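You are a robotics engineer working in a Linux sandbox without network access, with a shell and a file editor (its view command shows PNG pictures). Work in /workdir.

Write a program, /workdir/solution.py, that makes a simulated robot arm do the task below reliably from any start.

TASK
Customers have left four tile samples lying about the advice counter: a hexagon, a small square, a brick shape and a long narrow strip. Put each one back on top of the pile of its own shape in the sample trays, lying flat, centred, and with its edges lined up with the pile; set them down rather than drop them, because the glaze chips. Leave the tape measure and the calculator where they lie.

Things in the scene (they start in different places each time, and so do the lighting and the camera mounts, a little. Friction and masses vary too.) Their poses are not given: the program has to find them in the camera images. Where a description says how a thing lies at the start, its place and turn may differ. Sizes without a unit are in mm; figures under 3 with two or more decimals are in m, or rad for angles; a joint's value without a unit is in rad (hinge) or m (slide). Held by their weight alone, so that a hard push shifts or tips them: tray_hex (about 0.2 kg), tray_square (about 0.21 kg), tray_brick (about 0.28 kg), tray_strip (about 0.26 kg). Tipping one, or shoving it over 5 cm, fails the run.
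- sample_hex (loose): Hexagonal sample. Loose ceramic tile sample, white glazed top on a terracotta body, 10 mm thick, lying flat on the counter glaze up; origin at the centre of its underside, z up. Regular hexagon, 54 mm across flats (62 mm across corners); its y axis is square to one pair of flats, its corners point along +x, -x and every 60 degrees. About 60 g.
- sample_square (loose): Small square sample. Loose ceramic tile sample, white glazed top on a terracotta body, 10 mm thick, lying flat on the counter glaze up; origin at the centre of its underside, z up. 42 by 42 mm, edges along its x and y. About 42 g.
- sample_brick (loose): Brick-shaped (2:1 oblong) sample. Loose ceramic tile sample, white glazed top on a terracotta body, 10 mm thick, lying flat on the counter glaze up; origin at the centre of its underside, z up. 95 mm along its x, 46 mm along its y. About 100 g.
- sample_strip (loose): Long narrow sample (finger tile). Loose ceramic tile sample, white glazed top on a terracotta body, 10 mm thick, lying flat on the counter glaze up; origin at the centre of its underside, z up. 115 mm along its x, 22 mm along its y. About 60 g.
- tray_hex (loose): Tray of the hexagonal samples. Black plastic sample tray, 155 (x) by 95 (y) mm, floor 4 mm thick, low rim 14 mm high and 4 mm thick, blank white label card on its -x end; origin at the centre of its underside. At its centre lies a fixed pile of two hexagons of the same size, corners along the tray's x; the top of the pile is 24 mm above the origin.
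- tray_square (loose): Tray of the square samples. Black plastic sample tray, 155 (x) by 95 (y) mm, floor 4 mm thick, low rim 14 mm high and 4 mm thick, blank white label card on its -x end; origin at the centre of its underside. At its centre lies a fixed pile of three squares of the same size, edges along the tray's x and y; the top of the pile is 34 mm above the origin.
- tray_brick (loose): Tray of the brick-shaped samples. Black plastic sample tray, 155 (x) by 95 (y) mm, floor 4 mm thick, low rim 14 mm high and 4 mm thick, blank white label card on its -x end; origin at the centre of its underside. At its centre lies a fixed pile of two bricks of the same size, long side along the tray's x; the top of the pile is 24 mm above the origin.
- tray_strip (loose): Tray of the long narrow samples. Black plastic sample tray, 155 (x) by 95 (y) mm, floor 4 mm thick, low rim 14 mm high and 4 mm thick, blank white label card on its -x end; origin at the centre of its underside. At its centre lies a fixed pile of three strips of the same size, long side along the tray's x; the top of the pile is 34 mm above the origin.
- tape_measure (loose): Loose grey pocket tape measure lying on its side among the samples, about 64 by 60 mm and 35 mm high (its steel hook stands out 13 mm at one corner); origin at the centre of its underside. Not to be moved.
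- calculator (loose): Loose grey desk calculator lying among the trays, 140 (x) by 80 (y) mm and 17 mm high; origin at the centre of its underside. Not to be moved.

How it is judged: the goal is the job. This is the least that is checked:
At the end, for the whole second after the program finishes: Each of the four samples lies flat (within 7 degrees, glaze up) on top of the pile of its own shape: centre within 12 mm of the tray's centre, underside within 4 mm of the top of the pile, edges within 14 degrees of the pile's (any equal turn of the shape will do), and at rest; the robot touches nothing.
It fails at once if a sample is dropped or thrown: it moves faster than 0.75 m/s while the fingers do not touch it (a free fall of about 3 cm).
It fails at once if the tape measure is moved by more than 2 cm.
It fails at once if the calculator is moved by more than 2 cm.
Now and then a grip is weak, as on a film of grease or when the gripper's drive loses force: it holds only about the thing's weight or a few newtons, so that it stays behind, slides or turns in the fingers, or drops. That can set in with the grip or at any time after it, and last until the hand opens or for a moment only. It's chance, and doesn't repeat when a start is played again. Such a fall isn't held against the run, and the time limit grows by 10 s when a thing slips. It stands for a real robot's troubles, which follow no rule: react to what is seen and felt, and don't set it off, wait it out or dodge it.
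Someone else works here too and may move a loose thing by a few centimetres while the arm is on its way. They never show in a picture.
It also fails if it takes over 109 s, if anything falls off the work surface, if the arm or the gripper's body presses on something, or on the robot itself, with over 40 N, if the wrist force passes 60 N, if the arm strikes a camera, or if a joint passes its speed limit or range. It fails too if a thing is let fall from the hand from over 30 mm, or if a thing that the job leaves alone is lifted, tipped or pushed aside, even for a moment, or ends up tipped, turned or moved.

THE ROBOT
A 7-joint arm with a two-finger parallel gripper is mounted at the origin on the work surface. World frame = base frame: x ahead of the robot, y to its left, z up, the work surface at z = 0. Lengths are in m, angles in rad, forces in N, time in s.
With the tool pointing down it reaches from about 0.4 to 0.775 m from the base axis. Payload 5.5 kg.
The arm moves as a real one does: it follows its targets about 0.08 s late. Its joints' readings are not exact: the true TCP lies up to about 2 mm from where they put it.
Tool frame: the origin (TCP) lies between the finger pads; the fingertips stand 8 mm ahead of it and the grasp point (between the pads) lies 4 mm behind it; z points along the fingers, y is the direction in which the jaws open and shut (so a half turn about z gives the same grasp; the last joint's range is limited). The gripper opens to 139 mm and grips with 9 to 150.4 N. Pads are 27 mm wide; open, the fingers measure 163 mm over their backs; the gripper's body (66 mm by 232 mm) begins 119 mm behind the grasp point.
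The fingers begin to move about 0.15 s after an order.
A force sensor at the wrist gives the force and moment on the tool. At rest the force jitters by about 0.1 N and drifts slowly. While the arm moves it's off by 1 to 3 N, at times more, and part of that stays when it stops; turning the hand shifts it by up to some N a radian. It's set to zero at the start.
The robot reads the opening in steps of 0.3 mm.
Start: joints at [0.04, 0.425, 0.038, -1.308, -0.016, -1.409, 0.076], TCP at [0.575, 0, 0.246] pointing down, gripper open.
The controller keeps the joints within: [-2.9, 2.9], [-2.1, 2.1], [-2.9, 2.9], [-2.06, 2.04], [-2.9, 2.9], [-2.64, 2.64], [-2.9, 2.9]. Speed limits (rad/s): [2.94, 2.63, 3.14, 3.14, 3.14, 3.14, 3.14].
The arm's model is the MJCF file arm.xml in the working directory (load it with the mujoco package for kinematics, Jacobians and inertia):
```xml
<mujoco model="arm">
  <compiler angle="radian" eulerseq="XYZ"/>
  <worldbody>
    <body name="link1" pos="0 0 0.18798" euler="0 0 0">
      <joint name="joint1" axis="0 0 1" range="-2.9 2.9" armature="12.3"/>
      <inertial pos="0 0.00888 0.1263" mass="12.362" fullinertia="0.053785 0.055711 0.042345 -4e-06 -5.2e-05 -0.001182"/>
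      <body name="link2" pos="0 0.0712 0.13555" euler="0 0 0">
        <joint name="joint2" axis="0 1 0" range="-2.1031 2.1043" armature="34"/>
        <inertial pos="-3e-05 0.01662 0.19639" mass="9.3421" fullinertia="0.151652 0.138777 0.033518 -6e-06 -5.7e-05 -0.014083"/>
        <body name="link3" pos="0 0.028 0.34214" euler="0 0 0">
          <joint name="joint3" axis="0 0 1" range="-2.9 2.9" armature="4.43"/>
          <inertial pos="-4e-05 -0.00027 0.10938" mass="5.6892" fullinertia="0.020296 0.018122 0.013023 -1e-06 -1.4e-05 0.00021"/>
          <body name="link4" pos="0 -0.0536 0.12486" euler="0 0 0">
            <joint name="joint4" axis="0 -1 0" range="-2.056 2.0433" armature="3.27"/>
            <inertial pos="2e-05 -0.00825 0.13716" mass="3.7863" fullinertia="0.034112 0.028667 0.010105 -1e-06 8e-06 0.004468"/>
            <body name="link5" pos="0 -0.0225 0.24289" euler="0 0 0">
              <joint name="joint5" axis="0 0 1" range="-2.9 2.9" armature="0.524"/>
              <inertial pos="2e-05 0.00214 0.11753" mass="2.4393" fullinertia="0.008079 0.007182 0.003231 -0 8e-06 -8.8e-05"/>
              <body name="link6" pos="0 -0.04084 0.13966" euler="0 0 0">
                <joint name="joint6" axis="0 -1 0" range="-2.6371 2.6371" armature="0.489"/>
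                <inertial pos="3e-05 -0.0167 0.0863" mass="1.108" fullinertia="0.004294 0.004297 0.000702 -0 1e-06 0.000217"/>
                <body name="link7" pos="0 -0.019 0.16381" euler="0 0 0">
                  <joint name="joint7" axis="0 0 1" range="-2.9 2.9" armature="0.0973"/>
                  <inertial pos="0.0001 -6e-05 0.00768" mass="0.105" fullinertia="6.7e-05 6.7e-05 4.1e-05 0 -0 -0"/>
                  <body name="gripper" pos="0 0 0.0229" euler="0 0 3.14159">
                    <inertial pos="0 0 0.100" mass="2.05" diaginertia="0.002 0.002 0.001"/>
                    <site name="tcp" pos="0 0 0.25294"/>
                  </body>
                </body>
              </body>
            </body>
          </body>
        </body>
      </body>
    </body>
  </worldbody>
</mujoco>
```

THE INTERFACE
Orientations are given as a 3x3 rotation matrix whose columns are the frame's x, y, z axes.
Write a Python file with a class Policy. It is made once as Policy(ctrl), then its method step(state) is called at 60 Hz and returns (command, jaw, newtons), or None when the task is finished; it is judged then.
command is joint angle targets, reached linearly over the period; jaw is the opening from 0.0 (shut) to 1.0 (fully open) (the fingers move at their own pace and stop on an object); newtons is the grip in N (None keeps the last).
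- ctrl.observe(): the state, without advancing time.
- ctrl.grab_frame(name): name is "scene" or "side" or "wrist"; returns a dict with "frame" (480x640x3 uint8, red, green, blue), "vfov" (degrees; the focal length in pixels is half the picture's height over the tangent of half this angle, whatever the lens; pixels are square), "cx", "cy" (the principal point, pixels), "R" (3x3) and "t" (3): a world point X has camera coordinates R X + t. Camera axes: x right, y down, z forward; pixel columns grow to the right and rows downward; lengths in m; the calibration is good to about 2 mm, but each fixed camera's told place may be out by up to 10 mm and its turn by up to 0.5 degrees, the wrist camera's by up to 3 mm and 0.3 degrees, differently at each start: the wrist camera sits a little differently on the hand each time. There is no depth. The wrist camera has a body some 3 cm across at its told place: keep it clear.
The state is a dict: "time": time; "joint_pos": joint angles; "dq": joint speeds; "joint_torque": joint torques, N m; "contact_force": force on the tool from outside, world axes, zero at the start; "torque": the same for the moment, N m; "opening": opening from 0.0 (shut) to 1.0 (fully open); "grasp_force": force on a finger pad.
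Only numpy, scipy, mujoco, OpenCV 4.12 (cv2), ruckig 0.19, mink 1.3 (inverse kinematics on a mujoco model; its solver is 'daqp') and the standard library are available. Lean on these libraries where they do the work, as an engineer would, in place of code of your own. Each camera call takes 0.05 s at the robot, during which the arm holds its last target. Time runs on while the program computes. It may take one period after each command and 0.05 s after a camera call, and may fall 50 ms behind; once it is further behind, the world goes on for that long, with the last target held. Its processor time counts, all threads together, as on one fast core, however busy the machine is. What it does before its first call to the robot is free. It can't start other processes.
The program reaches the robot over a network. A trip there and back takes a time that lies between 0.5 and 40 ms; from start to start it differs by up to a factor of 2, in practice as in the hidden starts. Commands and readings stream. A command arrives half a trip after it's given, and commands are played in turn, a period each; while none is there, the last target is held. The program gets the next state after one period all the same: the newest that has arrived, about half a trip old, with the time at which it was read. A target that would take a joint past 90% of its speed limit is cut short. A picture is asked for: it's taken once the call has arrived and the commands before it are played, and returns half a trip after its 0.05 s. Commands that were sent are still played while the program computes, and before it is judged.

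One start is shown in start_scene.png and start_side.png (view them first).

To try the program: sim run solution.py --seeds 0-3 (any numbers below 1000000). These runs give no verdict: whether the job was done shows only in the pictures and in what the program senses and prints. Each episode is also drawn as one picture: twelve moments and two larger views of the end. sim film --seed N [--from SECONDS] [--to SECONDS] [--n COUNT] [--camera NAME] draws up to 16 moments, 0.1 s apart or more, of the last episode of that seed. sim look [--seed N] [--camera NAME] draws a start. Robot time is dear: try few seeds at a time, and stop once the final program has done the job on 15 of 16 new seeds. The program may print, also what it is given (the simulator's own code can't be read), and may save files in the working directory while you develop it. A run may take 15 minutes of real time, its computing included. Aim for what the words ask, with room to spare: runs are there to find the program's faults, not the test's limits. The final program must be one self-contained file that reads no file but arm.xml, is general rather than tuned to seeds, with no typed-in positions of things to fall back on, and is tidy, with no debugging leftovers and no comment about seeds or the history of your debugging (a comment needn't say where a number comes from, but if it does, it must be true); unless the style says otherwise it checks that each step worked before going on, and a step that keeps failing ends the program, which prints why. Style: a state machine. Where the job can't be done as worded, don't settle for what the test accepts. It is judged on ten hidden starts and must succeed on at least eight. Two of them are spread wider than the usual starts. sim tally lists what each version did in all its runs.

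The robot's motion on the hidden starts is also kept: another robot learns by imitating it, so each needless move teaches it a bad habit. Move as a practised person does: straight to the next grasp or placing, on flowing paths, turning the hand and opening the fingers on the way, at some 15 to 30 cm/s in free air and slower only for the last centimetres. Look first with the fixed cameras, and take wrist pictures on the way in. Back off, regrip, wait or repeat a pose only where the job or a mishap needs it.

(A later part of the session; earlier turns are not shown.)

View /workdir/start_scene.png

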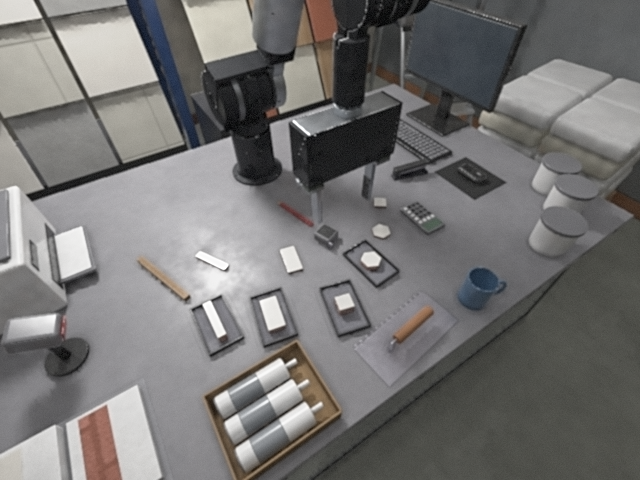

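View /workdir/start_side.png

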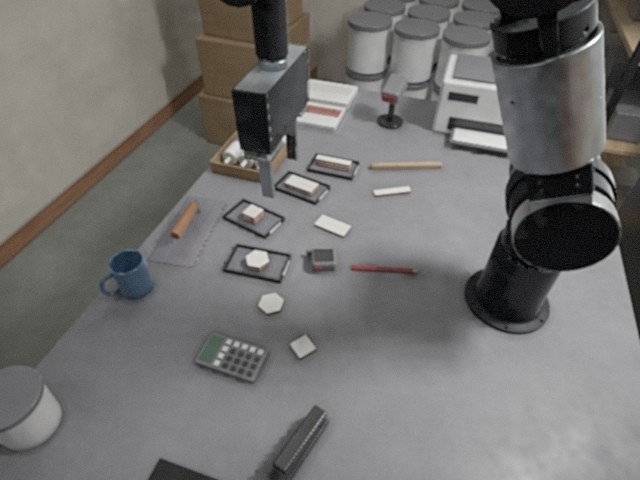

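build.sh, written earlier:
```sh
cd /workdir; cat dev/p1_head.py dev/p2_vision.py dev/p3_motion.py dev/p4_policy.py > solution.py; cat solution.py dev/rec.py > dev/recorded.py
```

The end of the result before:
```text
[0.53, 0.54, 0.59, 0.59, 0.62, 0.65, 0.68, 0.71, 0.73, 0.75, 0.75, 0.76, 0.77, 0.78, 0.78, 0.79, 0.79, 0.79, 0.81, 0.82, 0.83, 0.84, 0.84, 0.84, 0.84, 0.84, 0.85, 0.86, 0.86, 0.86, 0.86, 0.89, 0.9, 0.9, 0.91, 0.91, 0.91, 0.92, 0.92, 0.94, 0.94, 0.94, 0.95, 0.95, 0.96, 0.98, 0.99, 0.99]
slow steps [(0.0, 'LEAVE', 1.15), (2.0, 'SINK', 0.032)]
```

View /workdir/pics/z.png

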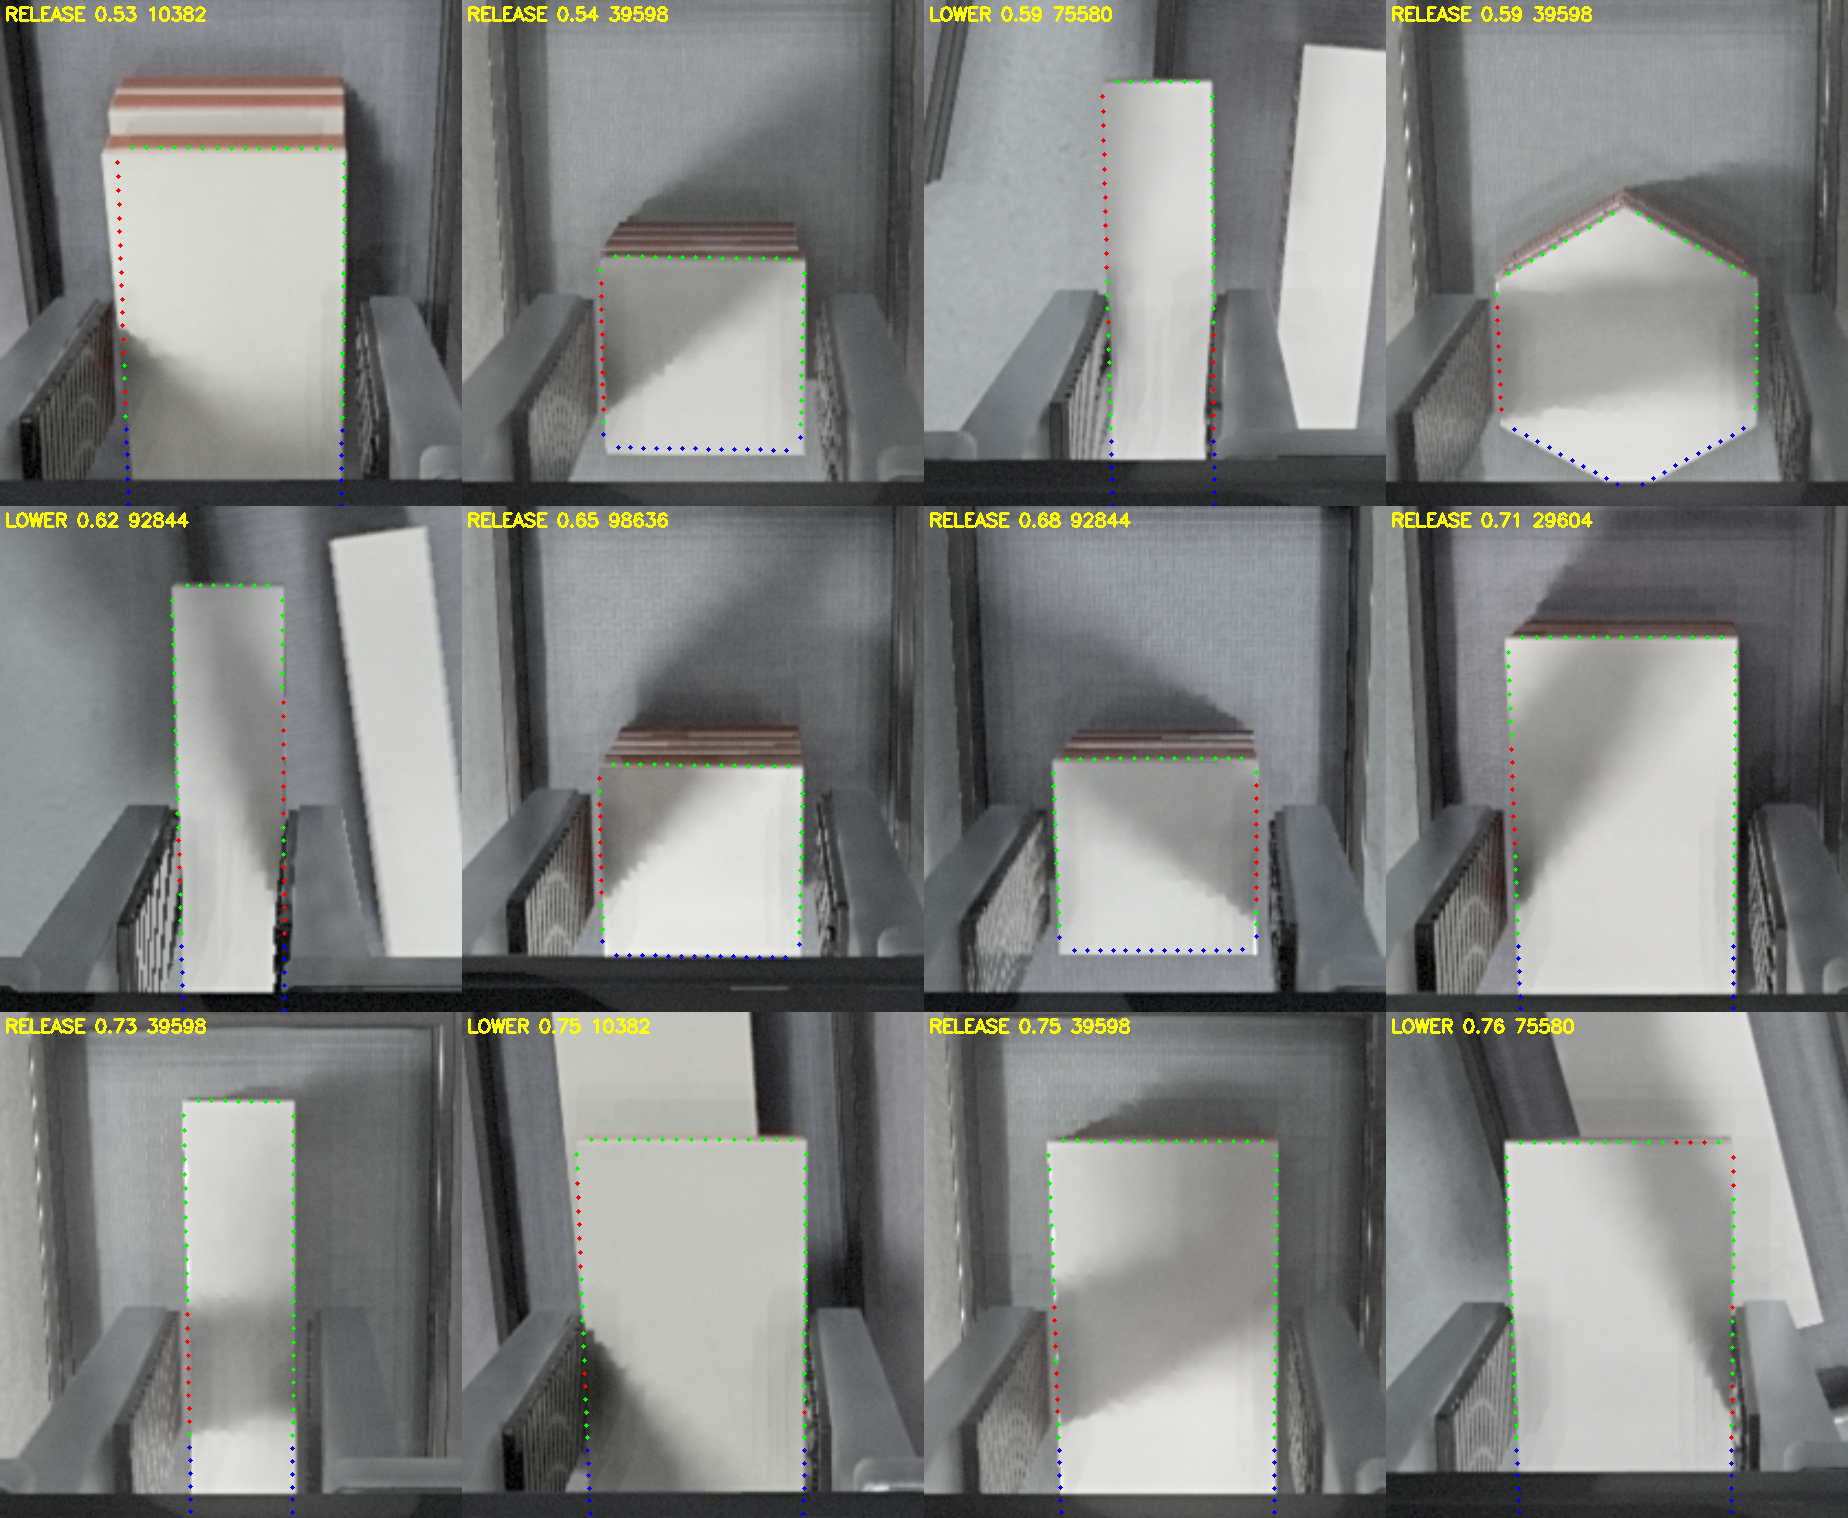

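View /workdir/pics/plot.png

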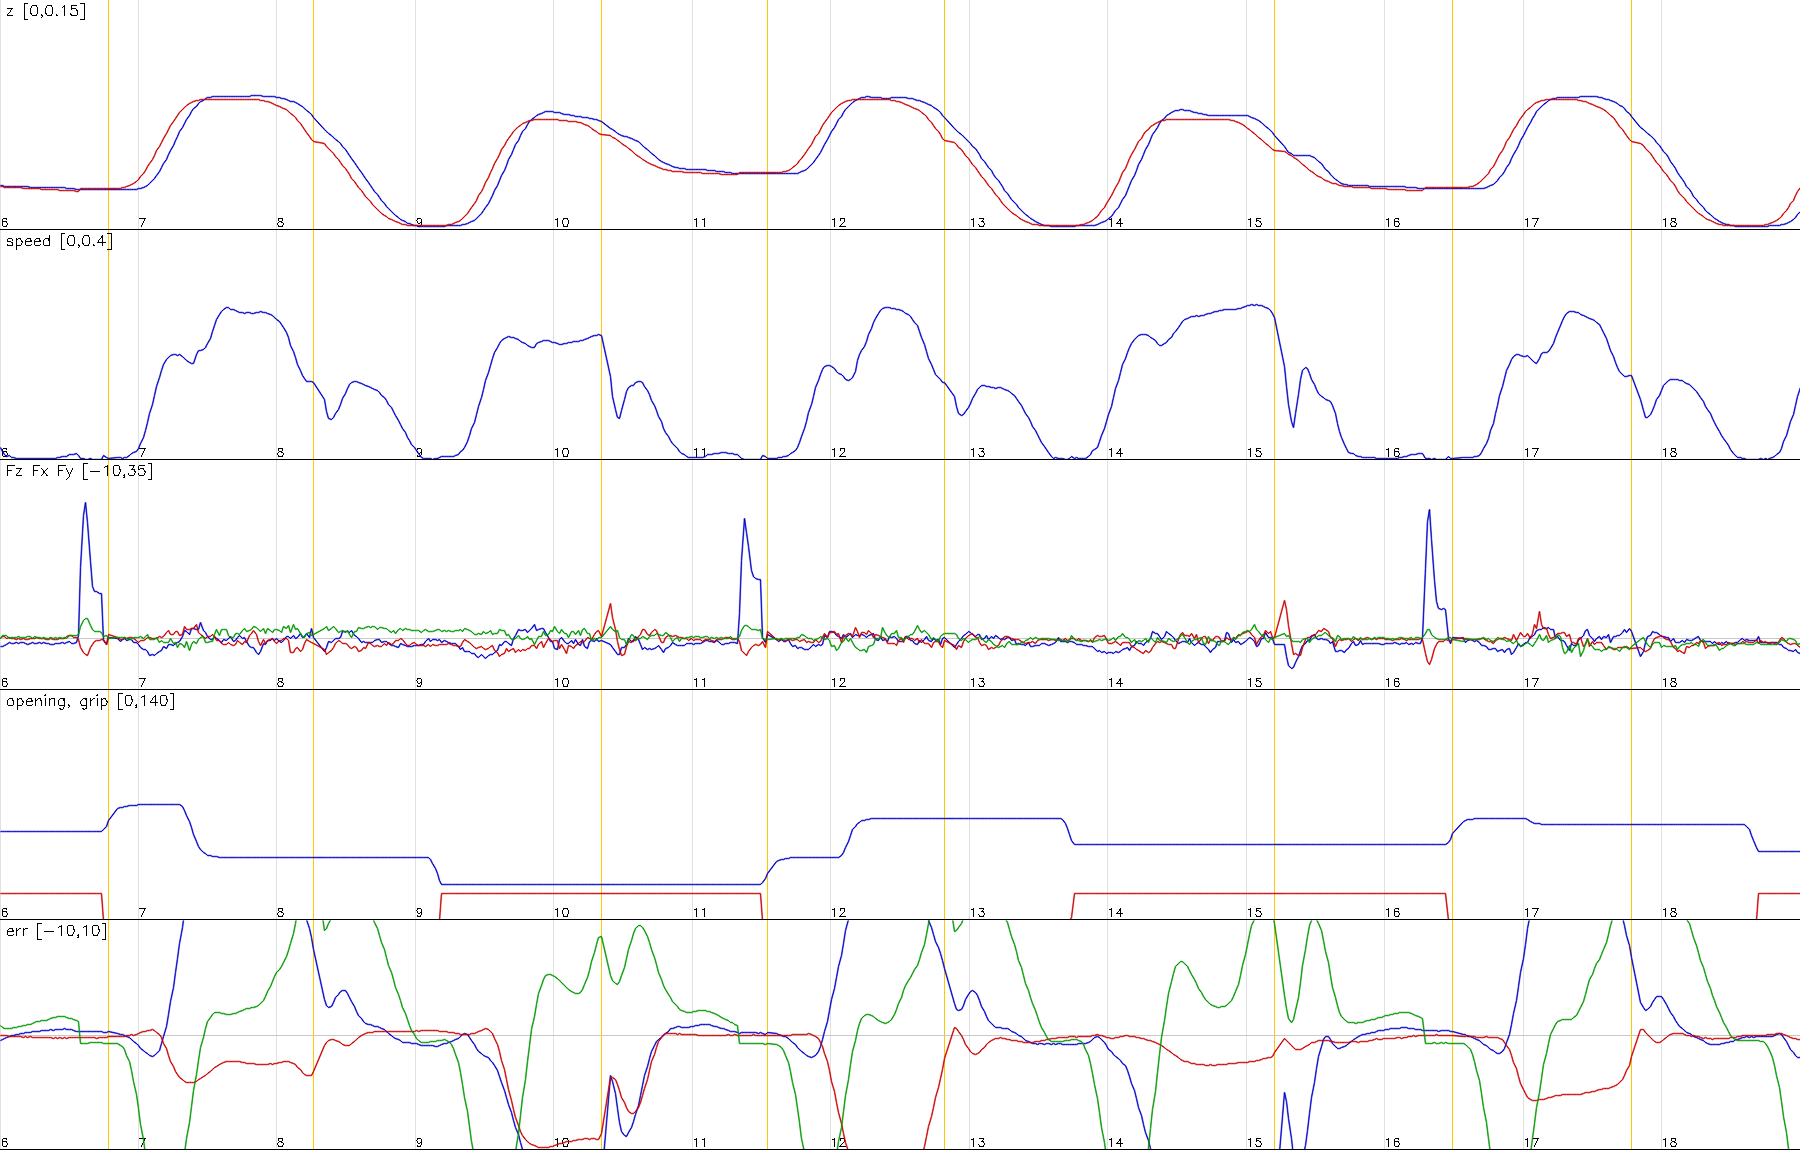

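```bash
cd /workdir; cat > dev/t4.py <<'E'
import sys,pickle,glob,numpy as np,cv2
sys.path.insert(0,'.'); from solution import *
np.set_printoptions(precision=1,suppress=True)
for f in sorted(glob.glob('data/run_*'))[4:]:
    L=pickle.load(open(f,'rb')); A=Arm(); st=L['steps']
    w=[x for x in L['frames'] if x[1]=='wrist']; mount=inv(A.hand_at(st[0][0]['joint_pos']))@View(w[0][2]).pose
    for i,n,fr in w[1:]:
        if st[i-1][2] not in('LOWER',): continue
        sh=min(SHAPES,key=lambda s:abs(s.width-st[i-8][0]['opening']*.139))
        v=View(fr); v.hand=v.pose@inv(mount); v.hide_gripper_body()
        E=SHADED_EDGES[sh]; out=''
        g=v.hand@pose_at(z=-.003); a=v.fit(E,g,FIRMLY_HELD,reaches=(8,5,3,2))
        for p in (0,-.25,.25):
            b=v.fit(E,v.hand@pose_at(z=0.005)@leaning(0,p)@pose_at(0,0,-.008),LOOSELY_HELD,(10,5,3,2)); h=inv(v.hand)@b.pose
            out+=' | %.2f x %.1f z %.1f pitch %.1f'%(b.quality,h[0,3]*1e3,h[2,3]*1e3,np.degrees(lean_of(h)[1]))
        print(f[-9:-4],sh.name.ljust(8),'%.2f'%a.quality,out)
        if f.endswith('10382.pkl') and sh.name=='brick':
            pk=[x for x in w if x[0]<i][-1][2]['frame']; rl=[x for x in w if x[0]>i][0][2]['frame']
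            cv2.imwrite('pics/z.png',cv2.resize(np.hstack([m[60:370,160:420] for m in (pk,v.rgb,rl)]),None,fx=2.4,fy=2.4,interpolation=cv2.INTER_CUBIC)[...,::-1])
E
python dev/t4.py
```

View /workdir/pics/z.png

```text
29604 strip    0.86  | 0.86 x 1.3 z -3.4 pitch -3.9 | 0.86 x 1.5 z -3.5 pitch -4.5 | 0.86 x 1.1 z -3.1 pitch -3.2
29604 brick    0.84  | 0.89 x 2.1 z -2.2 pitch -5.4 | 0.89 x 2.2 z -2.3 pitch -5.8 | 0.45 x -1.9 z -2.5 pitch -5.5
29604 hexagon  0.95  | 0.95 x 1.3 z -2.0 pitch -0.1 | 0.95 x 1.8 z -1.9 pitch -1.9 | 0.95 x 0.7 z -2.0 pitch 2.4
29604 square   0.96  | 0.97 x 3.0 z -1.8 pitch -5.7 | 0.97 x 3.4 z -1.6 pitch -7.2 | 0.97 x 2.4 z -1.8 pitch -3.7
10382 square   0.94  | 0.95 x 1.7 z -3.7 pitch -3.8 | 0.94 x 2.0 z -3.5 pitch -4.7 | 0.94 x 0.9 z -3.7 pitch -0.8
10382 hexagon  0.94  | 0.91 x 1.8 z -3.7 pitch -3.7 | 0.92 x 2.2 z -3.5 pitch -5.2 | 0.91 x 1.3 z -3.6 pitch -2.0
10382 strip    0.79  | 0.81 x 1.5 z -2.3 pitch -5.0 | 0.82 x 1.7 z -2.3 pitch -5.5 | 0.81 x 1.1 z -1.9 pitch -3.6
10382 brick    0.75  | 0.90 x 6.6 z -2.1 pitch -14.6 | 0.90 x 6.7 z -2.1 pitch -14.9 | 0.47 x -2.3 z -3.2 pitch -12.0
75580 hexagon  0.92  | 0.96 x 0.4 z -5.3 pitch -1.3 | 0.96 x 0.9 z -5.2 pitch -3.2 | 0.96 x -0.2 z -5.4 pitch 0.9
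75580 brick    0.76  | 0.82 x 1.3 z -5.1 pitch -3.6 | 0.82 x 1.5 z -5.2 pitch -4.1 | 0.82 x 1.2 z -5.0 pitch -3.1
75580 square   0.78  | 0.80 x 1.5 z -4.2 pitch -2.4 | 0.78 x 2.2 z -4.3 pitch -5.0 | 0.79 x 0.8 z -4.1 pitch 0.3
75580 strip    0.59  | 0.60 x -0.4 z -5.2 pitch 2.0 | 0.60 x -0.1 z -5.5 pitch 0.5 | 0.60 x -0.8 z -4.8 pitch 4.0
98636 square   0.92  | 0.93 x -0.5 z -4.7 pitch 2.0 | 0.95 x 0.5 z -4.8 pitch -1.9 | 0.95 x -1.2 z -4.4 pitch 5.1
98636 strip    0.82  | 0.82 x 0.2 z -3.4 pitch -0.3 | 0.55 x 1.8 z -4.1 pitch -1.0 | 0.82 x 0.1 z -3.1 pitch 0.5
98636 brick    0.78  | 0.80 x 0.6 z -4.6 pitch -2.3 | 0.81 x 0.7 z -4.8 pitch -2.8 | 0.80 x 0.4 z -4.5 pitch -1.7
98636 hexagon  0.86  | 0.87 x -0.9 z -5.0 pitch 2.7 | 0.87 x -0.3 z -5.1 pitch -0.1 | 0.87 x -1.9 z -4.7 pitch 7.0
39598 hexagon  0.89  | 0.89 x 2.1 z -3.4 pitch -3.5 | 0.87 x 2.7 z -3.2 pitch -5.2 | 0.90 x 1.5 z -3.4 pitch -1.4
39598 strip    0.79  | 0.82 x -0.4 z -2.8 pitch -3.3 | 0.82 x -0.1 z -2.9 pitch -4.0 | 0.82 x -0.5 z -2.3 pitch -2.8
39598 brick    0.86  | 0.89 x 2.2 z -2.8 pitch -4.8 | 0.89 x 2.3 z -2.8 pitch -5.3 | 0.89 x 1.9 z -2.5 pitch -4.0
39598 square   0.81  | 0.79 x 1.7 z -3.4 pitch -4.0 | 0.44 x 6.3 z -1.2 pitch -16.9 | 0.78 x -0.2 z -2.9 pitch 3.9
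92844 strip    0.62  | 0.62 x 0.6 z -3.3 pitch 0.0 | 0.62 x 0.6 z -3.8 pitch -0.1 | 0.63 x 0.3 z -3.5 pitch 1.1
92844 hexagon  0.84  | 0.80 x 0.3 z -1.5 pitch 2.8 | 0.81 x 1.1 z -1.6 pitch -0.4 | 0.79 x -0.4 z -1.6 pitch 6.0
92844 square   0.85  | 0.86 x 2.4 z -2.4 pitch -1.5 | 0.86 x 2.6 z -2.2 pitch -2.2 | 0.85 x 1.7 z -2.4 pitch 1.1
92844 brick    0.84  | 0.88 x 1.3 z -3.1 pitch -3.6 | 0.88 x 1.4 z -3.2 pitch -4.1 | 0.88 x 1.1 z -2.9 pitch -2.9
```

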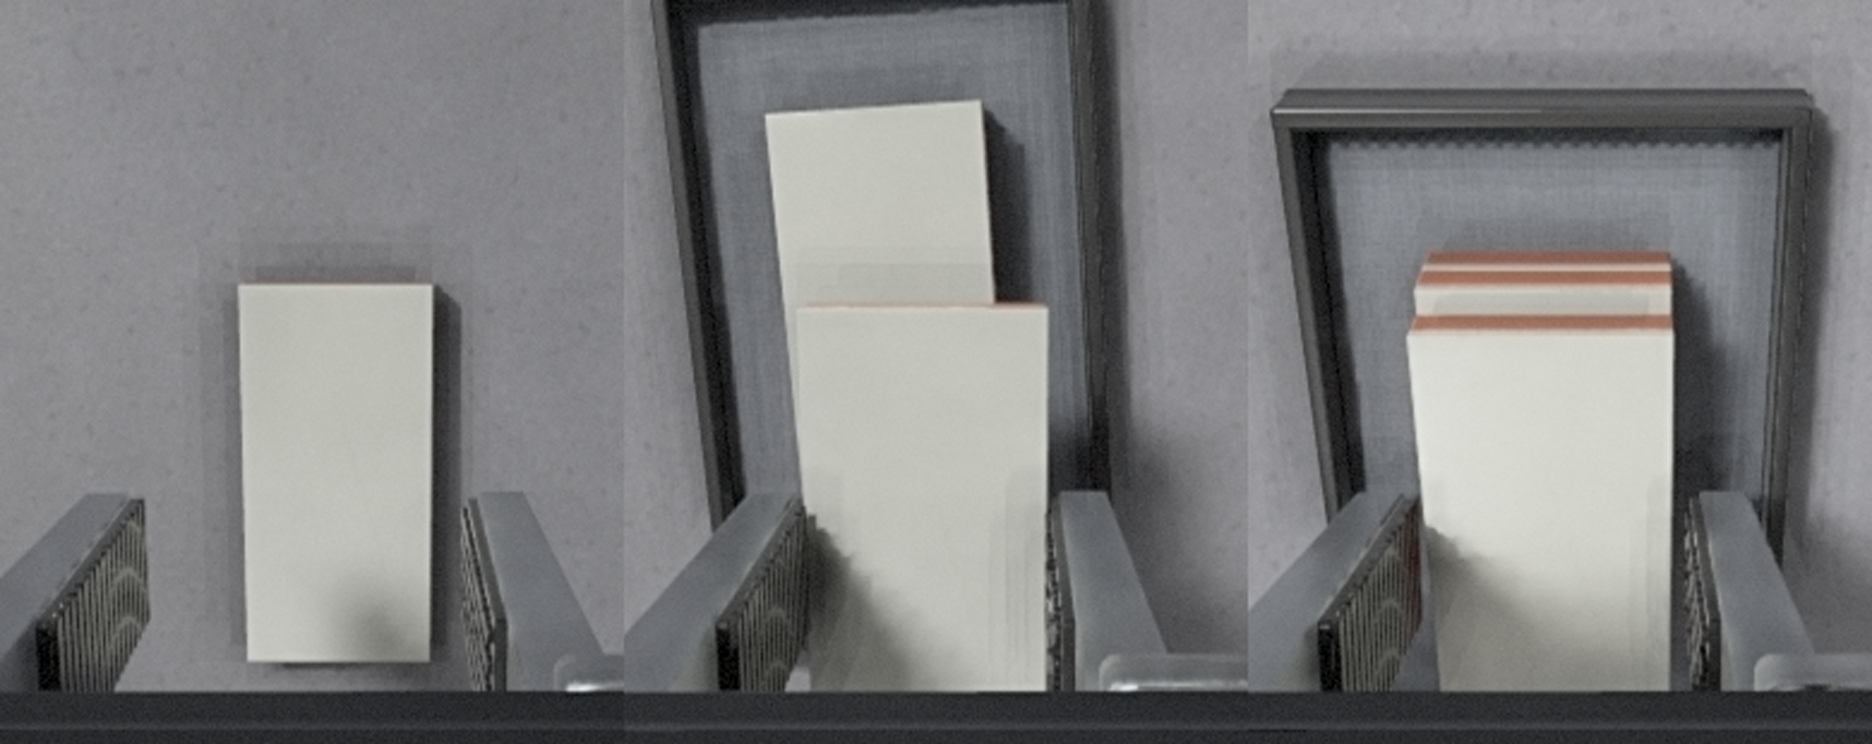

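```bash
cd /workdir; cat > dev/t5.py <<'E'
import sys,pickle,numpy as np
sys.path.insert(0,'.'); from solution import *
for f,t in (('1799220271835703399',1.2),('1799220269402562143',1.0),('1799220507466792844',1.7),('1799220507306639598',1.5)):
    L=pickle.load(open(f'data/run_{f}.pkl','rb')); A=Arm()
    th=identify([View(x[2]) for x in L['frames'][:2]]); p=mean_pose(th[SHAPES[0],False])[:3,3]
    for dt in (-.05,.05):
        s=min(L['steps'],key=lambda s:abs(s[0]['time']-t-dt)); h=A.hand_at(s[0]['joint_pos'])[:3,3]
        print(t+dt,'distance %.3f height %.3f'%(norm(h-p),h[2]),end='   ')
    print()
E
python dev/t5.py
python - <<'E'
import sys; sys.path.insert(0,'dev'); from ed import edit
edit('dev/p1_head.py',("0.014, 0.005","0.014, 0.008"))
edit('dev/p2_vision.py',
 ("    reversed_worth: float = 0.0  # what an edge counts for that gets lighter instead\n","    shaded: bool = False  # whether shadows may wipe out a side's contrast, or reverse it\n"),
 ("replace(edges, reversed_worth=0.5)","replace(edges, shaded=True)"),
 ("        drop, steps = np.maximum(drop, -edges.reversed_worth * drop), steps[2:-2]\n","        if edges.shaded:\n            drop = np.maximum(drop, -0.5 * drop)\n        steps = steps[2:-2]\n"),
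 ("        quality = 0.7 * score[visible].mean() + 0.3 * min(sides) if len(sides) >= 2 else 0.0\n        return Fit(pose, quality, visible.mean())",
  "        if len(sides) < 2:\n            return Fit(pose, 0.0, visible.mean())\n        mean = score[visible].mean()\n        return Fit(pose, mean if edges.shaded else 0.7 * mean + 0.3 * min(sides), visible.mean())"),
 ("    if firm.quality < 0.75:\n","    if firm.quality < 0.6:\n"),
 ("max(0.7, firm.quality + 0.15)","max(0.7, firm.quality + 0.2)"),
 ("    if firm.quality < 0.55:\n","    if firm.quality < 0.5:\n"))
edit('dev/p4_policy.py',("< 0.998 else 0.001","< 0.998 else 0.0008"))
E
sh dev/build.sh; python dev/t3.py
```

```text
1.15 distance 0.204 height 0.197   1.25 distance 0.182 height 0.177   
0.95 distance 0.239 height 0.225   1.05 distance 0.219 height 0.208   
1.65 distance 0.214 height 0.072   1.75 distance 0.206 height 0.060   
1.45 distance 0.209 height 0.158   1.55 distance 0.184 height 0.143   
[0.64, 0.66, 0.67, 0.69, 0.76, 0.77, 0.77, 0.78, 0.8, 0.8, 0.81, 0.81, 0.81, 0.81, 0.82, 0.84, 0.84, 0.86, 0.87, 0.87, 0.87, 0.87, 0.88, 0.88, 0.88, 0.88, 0.89, 0.89, 0.9, 0.9, 0.9, 0.91, 0.91, 0.92, 0.92, 0.93, 0.93, 0.93, 0.94, 0.95, 0.95, 0.96, 0.96, 0.97, 0.97, 0.98, 0.99, 0.99]
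```

```bash
cd /workdir; python - <<'E'
import sys; sys.path.insert(0,'dev'); from ed import edit
edit('dev/p4_policy.py',
 (("            points = transform(inv(hand), obstacles)","            grips.append("),'''            squeeze = max(0.0, 0.010 - finger_room(hand, shape.width, clearance, obstacles))
            penalty = 1e5 * squeeze ** 2 + 150 * abs(shift) + 1000 * (JAW_CLEARANCE - clearance)
'''),
 ("def move_cost(",'''def finger_room(hand, width, clearance, obstacles):
    """The least distance from any obstacle to what the fingers sweep as they close on a sample."""
    points = transform(inv(hand), obstacles)
    x, y = np.abs(points[points[:, 2] > -0.001, :2].T)
    sweep = clearance + FINGER_THICKNESS
    return np.maximum(x - FINGER_WIDTH / 2, np.abs(y - (width + sweep) / 2) - sweep / 2).min(initial=1.0)


def move_cost('''),
 ("    points = np.concatenate([clutter] + [other.tray_points() for other in known])\n",
  '''    samples = [transform(other.sample, SAMPLE_EDGES[other.shape].points) for other in jobs
               if other is not job and other.sample is not None and not other.done]
    points = np.concatenate([clutter] + samples + [other.tray_points() for other in known])
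'''),
 ("    def let_go(self):",'''    def neighbour_moved(self, view):
        """Update the other loose samples close by, and tell whether any has moved."""
        moved = False
        for other, _ in self.queue:
            if gap(other.sample, self.job.sample) < 0.14 and view.judge(SAMPLE_EDGES[other.shape], other.sample).seen > 0.5:
                fit = track_sample(view, other.shape, other.sample)
                if fit and fit.quality > 0.85 and gap(fit.pose, other.sample) > MOVED:
                    other.sample, moved = fit.pose, True
        return moved

    def let_go(self):'''),
 ("        fit = track_sample(self.wrist_view(), job.shape, job.sample)\n","        view = self.wrist_view()\n        fit = track_sample(view, job.shape, job.sample)\n"),
 ('''        if moved > 0.012:
            self.say(f"the {job.shape.name} has moved by {1000 * moved:.0f} mm")
''','''        crowded = (self.neighbour_moved(view) and
                   finger_room(self.gripping, job.shape.width, JAW_CLEARANCE, obstacles_for(job, self.jobs)) < 0.004)
        if moved > MOVED or crowded:
            self.say(f"the {job.shape.name} " + ("has a new neighbour" if crowded else f"has moved by {1000 * moved:.0f} mm"))
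'''),
 ("norm(change[:3, 3]) > 0.012","norm(change[:3, 3]) > MOVED"))
edit('dev/p1_head.py',("MAX_TRIES = 5\n","MAX_TRIES = 5\nMOVED = 0.012  # a larger correction is checked with a second picture\n"))
E
cat > dev/mislay.py <<'E'


_Rec = Policy
_SETS = [
 {'hexagon': (0.034, 0.0, 0, 0.3), 'brick': (0.005, 0.028, 0, 0.1), 'square': (-0.048, 0.0, -0.022, 0.2), 'strip': (0.012, 0.004, 0, 0.9)},
 {'hexagon': (0.0, 0.034, 0, 0.2), 'brick': (-0.055, 0.0, 0, 0.2), 'square': (0.008, 0.007, 0, 0.4), 'strip': (0.0, -0.045, -0.016, 0.5)},
 {'hexagon': (-0.090, 0.0, -0.006, 0.3), 'brick': (-0.10, 0.01, -0.006, 0.3), 'square': (-0.085, 0.01, -0.016, 0.5), 'strip': (0.0, 0.028, -0.022, 0.0)},
]
class Policy(_Rec):
    K = __K__
    @property
    def placing(s):
        o = pose_at(*_SETS[s.K][s.job.shape.name]) if s.job.tries == 0 else np.eye(4)
        return s.job.tray @ o @ s.seat @ inv(s.held)
    def carry(s):
        r = super().carry()
        if r and s.job.tries == 0: s.arm.go_to_height(0.062, duration=s.arm.travel.time_left)
        return r
    def lower(s):
        if s.job.tries: return super().lower()
        if s.arm.height.time_left > 0: return None
        s.arm.go_to_height(s.placing[2, 3] + 0.002, 0.03, 0.22, -TOUCH_SPEED)
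        return State.SETTLE
E
sh dev/build.sh; for k in 0 1 2; do (cat dev/recorded.py; sed "s/__K__/$k/" dev/mislay.py) > dev/mislay$k.py; done
(sim run dev/mislay0.py --seeds 10; sim run dev/mislay1.py --seeds 11) | sed 's/np.float64//g; s/array//g'
```

```text
seed 10: stopped at 14.27 s: the force at the wrist passed 60 N (14.27 s, 0.87 s of it while the program computed)
  peaks (forces smoothed over 0.04 s; joint_speed as a share of its limit): {'wrist_N': 61.23, 'joint_speed': 0.55}
  printed:
      2.1 s  DBG sample (([-1.4, -1.2]), (-0.5), 0.99, 1.0)
      7.1 s  DBG touch -3.0 0.2
      7.3 s  DBG True 0.47 [ 0.2 -1.6 -0. ]
      7.3 s  the square may not lie right on its pile
      8.3 s  DBG fallen (([605.5,  12.5,   9. ]), ([-0.2, -0.4]), ([-48.8,   4.9,   9. ]))
      9.2 s  DBG sample (([-0.1, -0.1]), (0.1), 0.97, 1.0)
     10.8 s  the square is not squarely between the fingers
     12.2 s  DBG fallen (([602.5,  24.7,   8.7]), ([-0.5,  0.7]), ([-50.3,  17.4,   8.7]))
     13.8 s  DBG sample (([3.1, 0.6]), (0.3), 0.99, 1.0)
     14.3 s  the square has something in the fingers' way
seed 10 drawn, picture: /workdir/pics/film_23_10.png
1 run
seed 11: ran (49.77 s, 1.82 s of it while the program computed)
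  peaks (forces smoothed over 0.04 s; joint_speed as a share of its limit): {'wrist_N': 13.65, 'joint_speed': 0.6}
  printed:
      1.8 s  DBG sample (([-0.7,  1.3]), (-0.5), 0.96, 1.0)
      6.2 s  DBG touch -0.2 9.0
      6.4 s  DBG True 0.35 [-1.4  0.5 -0. ]
      6.4 s  the square may not lie right on its pile
      7.3 s  DBG fallen (([ 576.1, -430. ,   36.3]), ([-6.4,  8.7]), ([ 9. ,  4.6, 36.3]))
      8.8 s  DBG sample (([-0.5,  4.7]), (0.7), 0.87, 0.88)
     11.4 s  DBG held (([ 0.2, -2.2, -3. ]), ([ 0., -0.])) tray (([-1.4,  4. ]), (-1.1), 1.0, 0.29)
     12.2 s  DBG touch 4.5 4.2
     12.4 s  the square is on its pile, 0.3 mm and 1.2 degrees off DBG 0.87
     14.1 s  DBG sample (([-1.2,  6. ]), (-1.0), 0.98, 0.73)
     18.0 s  DBG touch 2.2 3.3
     18.2 s  DBG True 0.47 [-2.1 -0.6 -0. ]
     18.2 s  the brick may not lie right on its pile
     19.1 s  DBG fallen (([ 642.6, -285.9,   44.8]), ([ 23. , -16.5]), ([22.7,  1. , 44.8]))
     20.2 s  DBG sample (([-24.4,  -3.3]), (-2.9), 0.84, 0.37)
     20.2 s  the brick has moved by 25 mm
     21.1 s  DBG sample None
     21.1 s  the brick is not where it was
     21.8 s  DBG fallen (([ 641. , -285.9,   37.6]), ([ 23.1, -13.5]), ([21.1,  0.9, 37.6]))
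     23.0 s  DBG sample None
     23.0 s  the brick is not where it was
     24.0 s  DBG fallen False
     24.0 s  the brick is not in sight of the wrist camera
     25.4 s  DBG fallen (([ 535.4, -283.6,   16.2]), ([ -2.6, -15.1]), ([-84.5,  -1.3,  16.2]))
     26.5 s  DBG sample (([-0.4, -0.7]), (0.0), 0.97, 0.67)
     29.3 s  DBG held (([ 0.3, -1.6, -3. ]), ([ 0., -0.])) tray (([ 0.7, -0.8]), (-1.3), 0.84, 0.28)
     30.1 s  DBG touch 3.3 4.3
     30.3 s  the brick is on its pile, 0.1 mm and 0.2 degrees off DBG 0.99
     31.8 s  DBG sample (([ 3.5, -0.3]), (-0.3), 0.96, 0.84)
     35.8 s  DBG touch 0.4 3.6
     36.0 s  the strip is on its pile, 3.8 mm and 0.2 degrees off DBG 0.80
     37.5 s  DBG sample (([0.3, 1.6]), (-0.1), 0.99, 1.0)
     42.2 s  DBG touch -0.4 8.8
     42.4 s  DBG True 0.53 [ 4.9 -1.  -0. ]
     42.4 s  the hexagon may not lie right on its pile
     43.3 s  DBG fallen (([512.1, 363.7,   0. ]), ([-0.,  0.]), ([-0.8, 76.5,  0. ]))
     44.4 s  DBG sample (([ 3.3, -2.3]), (0.4), 0.98, 0.9)
     46.3 s  DBG held (([ 0.9, -1.8, -3. ]), ([0., 0.])) tray (([5.6, 0.5]), (-0.8), 0.93, 0.43)
     47.2 s  DBG touch -0.5 3.2
     47.4 s  the hexagon is on its pile, 0.2 mm and 0.0 degrees off DBG 1.00
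     48.3 s  all four samples are on their piles
    data/run_1799220920917704722.pkl
seed 11 drawn, picture: /workdir/pics/film_24_11.png
1 run
```

```bash
cd /workdir; python dev/plot.py data/run_1799220920917704722.pkl 0 50; sim film --seed 10 --from 7.2 --to 14.3 --n 12 --camera wrist
```

View /workdir/pics/frames.png

View /workdir/pics/film_24_11.png

```text
slow steps [(0.0, 'LEAVE', 0.873), (7.3, 'LEAVE', 0.327), (19.1, 'LEAVE', 0.308), (20.2, 'SINK', 0.033), (21.8, 'LEAVE', 0.302), (24.0, 'RECOVER', 0.966), (25.4, 'LEAVE', 0.542), (43.3, 'LEAVE', 0.198)]
picture: /workdir/pics/part_0_10.png
```

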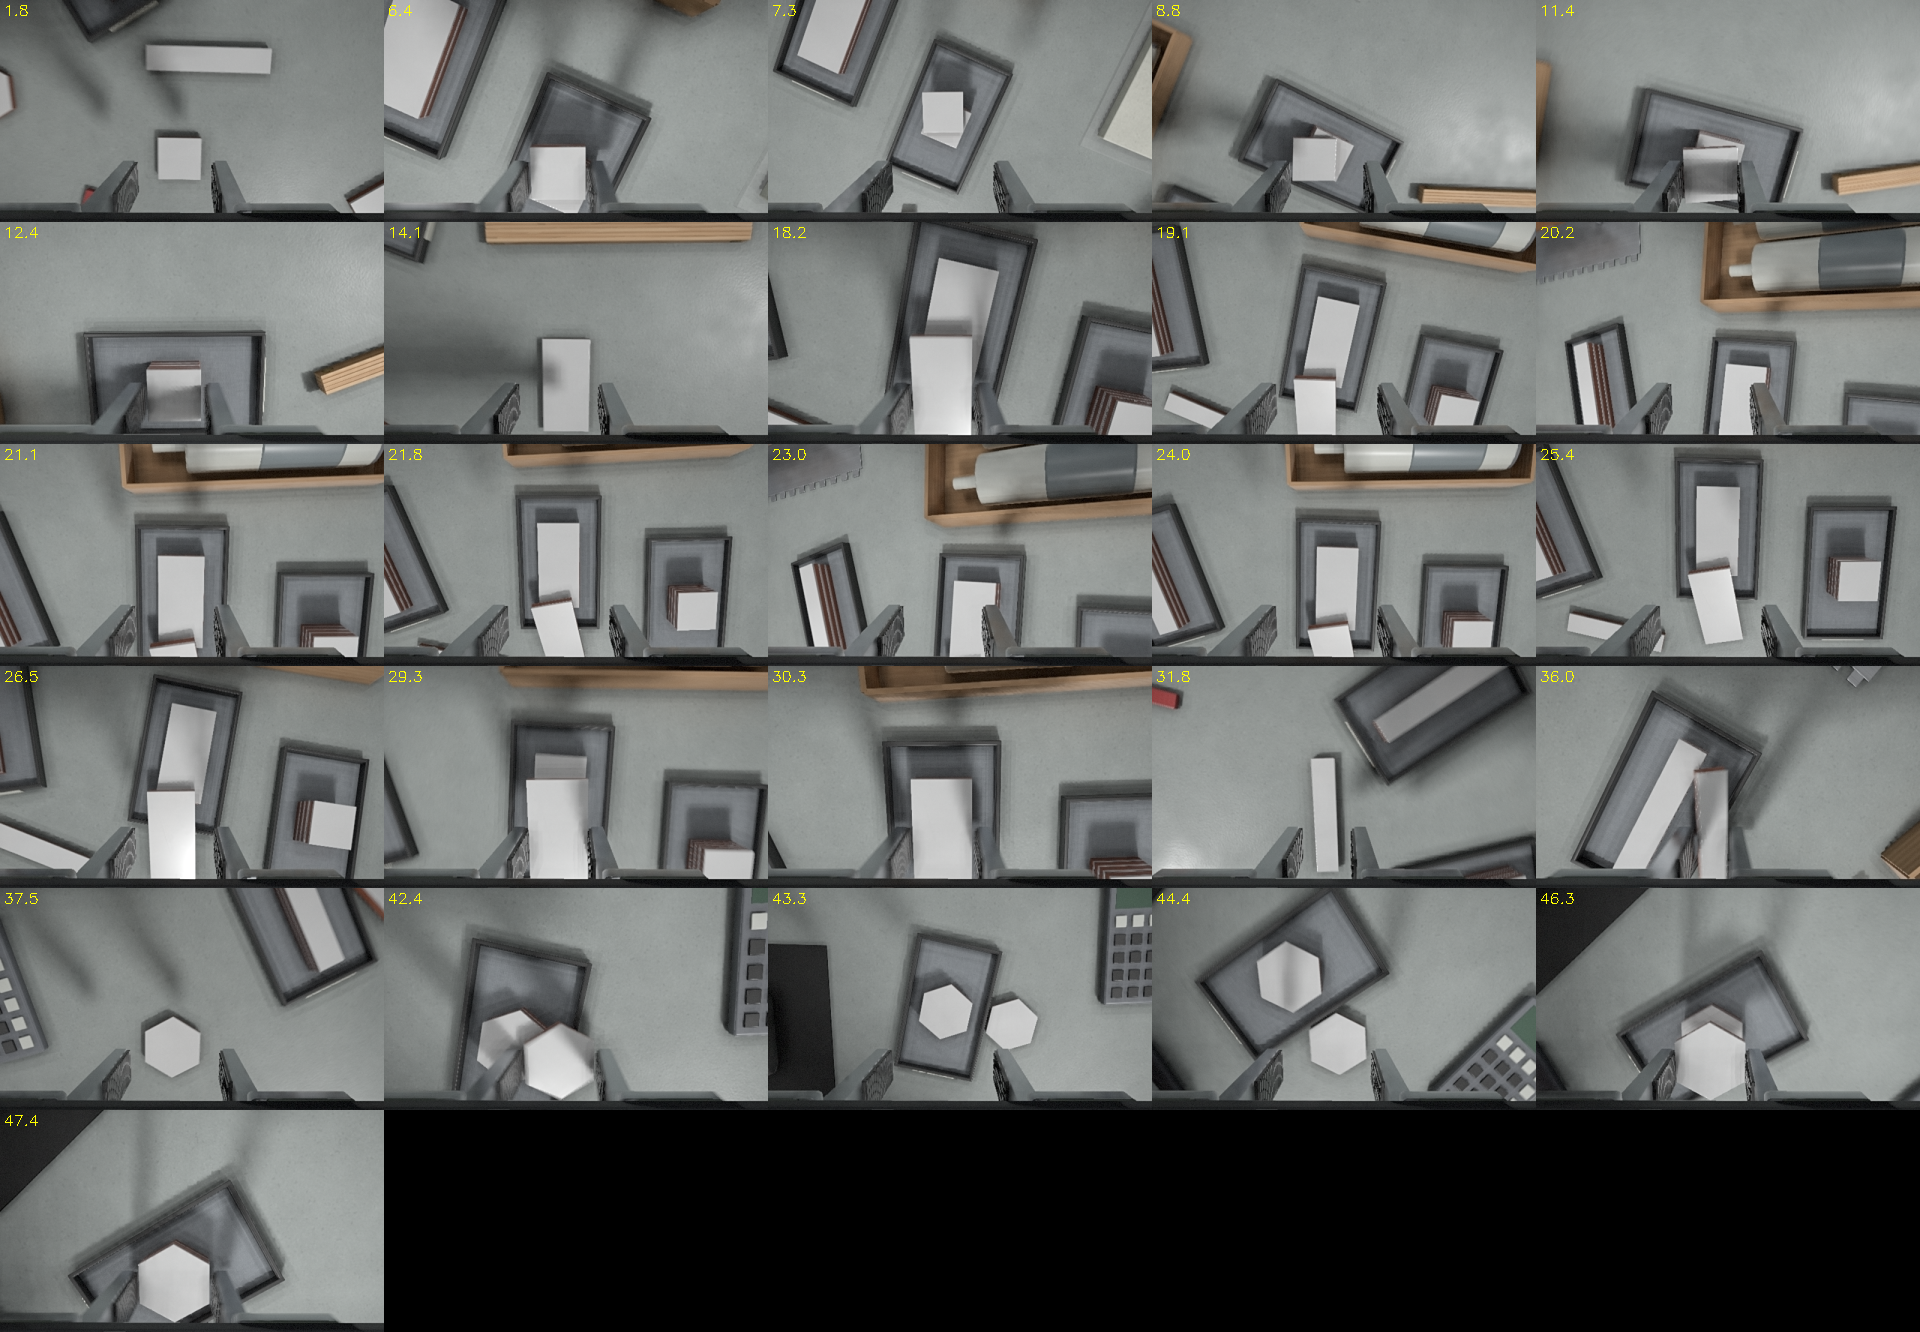

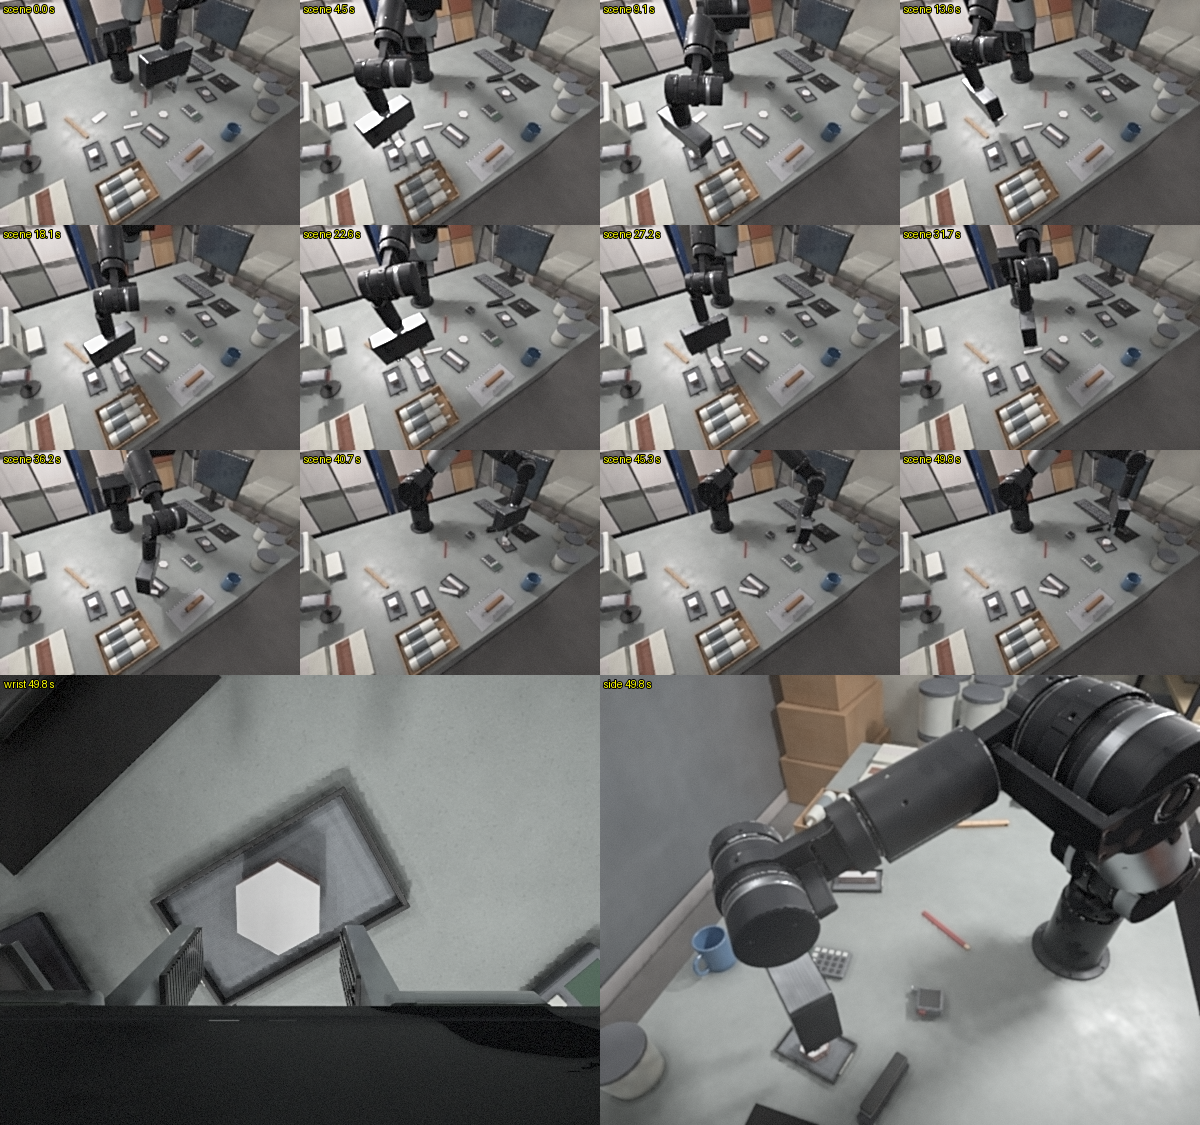

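View /workdir/pics/part_0_10.png

```bash
cd /workdir; cat > dev/t6.py <<'E'
import sys,pickle,glob,numpy as np,cv2
sys.path.insert(0,'.'); from solution import *
np.set_printoptions(precision=1,suppress=True)
for f in sorted(glob.glob('data/run_*'))[1:10]:
    L=pickle.load(open(f,'rb')); A=Arm(); st=L['steps']
    w=[x for x in L['frames'] if x[1]=='wrist']; mount=inv(A.hand_at(st[0][0]['joint_pos']))@View(w[0][2]).pose
    out={}
    for i,n,fr in w[1:]:
        if st[i-1][2]!='SINK': continue
        op=st[i][0]['opening']*.139; sh=min(SHAPES,key=lambda s:abs(s.width+.016-op))
        v=View(fr); v.hand=v.pose@inv(mount); v.hide_gripper_body(); v.hide_fingers(op,.003)
        a=track_sample(v,sh,pose_at(*v.hand[:2,3],0,yaw_of(v.hand)))
        if a:
            b=v.fit(SAMPLE_EDGES[sh],a.pose,LYING_FLAT+[0,0,.02,0,0,0],(3,2,2)); c=v.fit(SAMPLE_EDGES[sh],a.pose,LYING_ANYHOW,(3,2,2))
            out[sh.name]='%5.1f %-12s'%(b.pose[2,3]*1e3,np.degrees(lean_of(c.pose)).round(0))
    print(' '.join(s.name[:3]+out.get(s.name,'') for s in SHAPES))
E
python dev/t6.py
```

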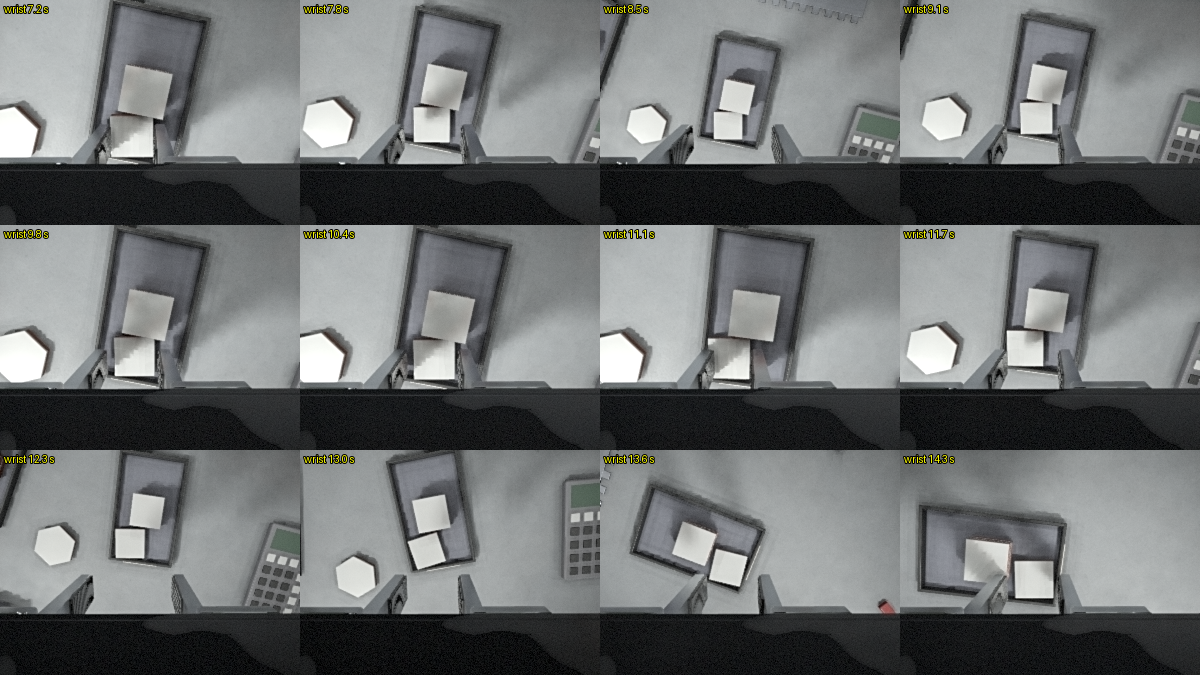

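```text
hex  2.9 [1. 1.]      squ  3.9 [-0.  0.]    bri  3.4 [-0.  0.]    str  6.5 [ 2. -0.]   
hex  3.2 [-1.  1.]    squ  3.8 [-2.  1.]    bri  3.2 [ 1. -1.]    str  6.9 [-0.  1.]   
hex  1.8 [0. 1.]      squ  2.8 [0. 1.]      bri  1.3 [0. 1.]      str  5.6 [ 0. -1.]   
hex  4.9 [1. 0.]      squ  5.3 [0. 2.]      bri  4.6 [ 2. -0.]    str  7.5 [1. 0.]     
hex  3.3 [-0.  2.]    squ  4.0 [-0.  2.]    bri  3.0 [ 0. -1.]    str  6.5 [-0.  0.]   
hex -0.0 [-0.  1.]    squ  0.5 [-0.  1.]    bri  0.4 [-0.  1.]    str  2.6 [-0.  1.]   
hex  1.4 [-0.  0.]    squ  2.0 [0. 1.]      bri  1.1 [ 0. -1.]    str  3.0 [ 0. -0.]   
hex  2.7 [-0.  1.]    squ  3.2 [1. 1.]      bri  3.0 [1. 1.]      str  5.2 [3. 3.]     
hex  2.7 [-1.  1.]    squ  3.0 [-0.  1.]    bri  3.4 [ 0. -1.]    str  7.1 [-1. -2.]
```

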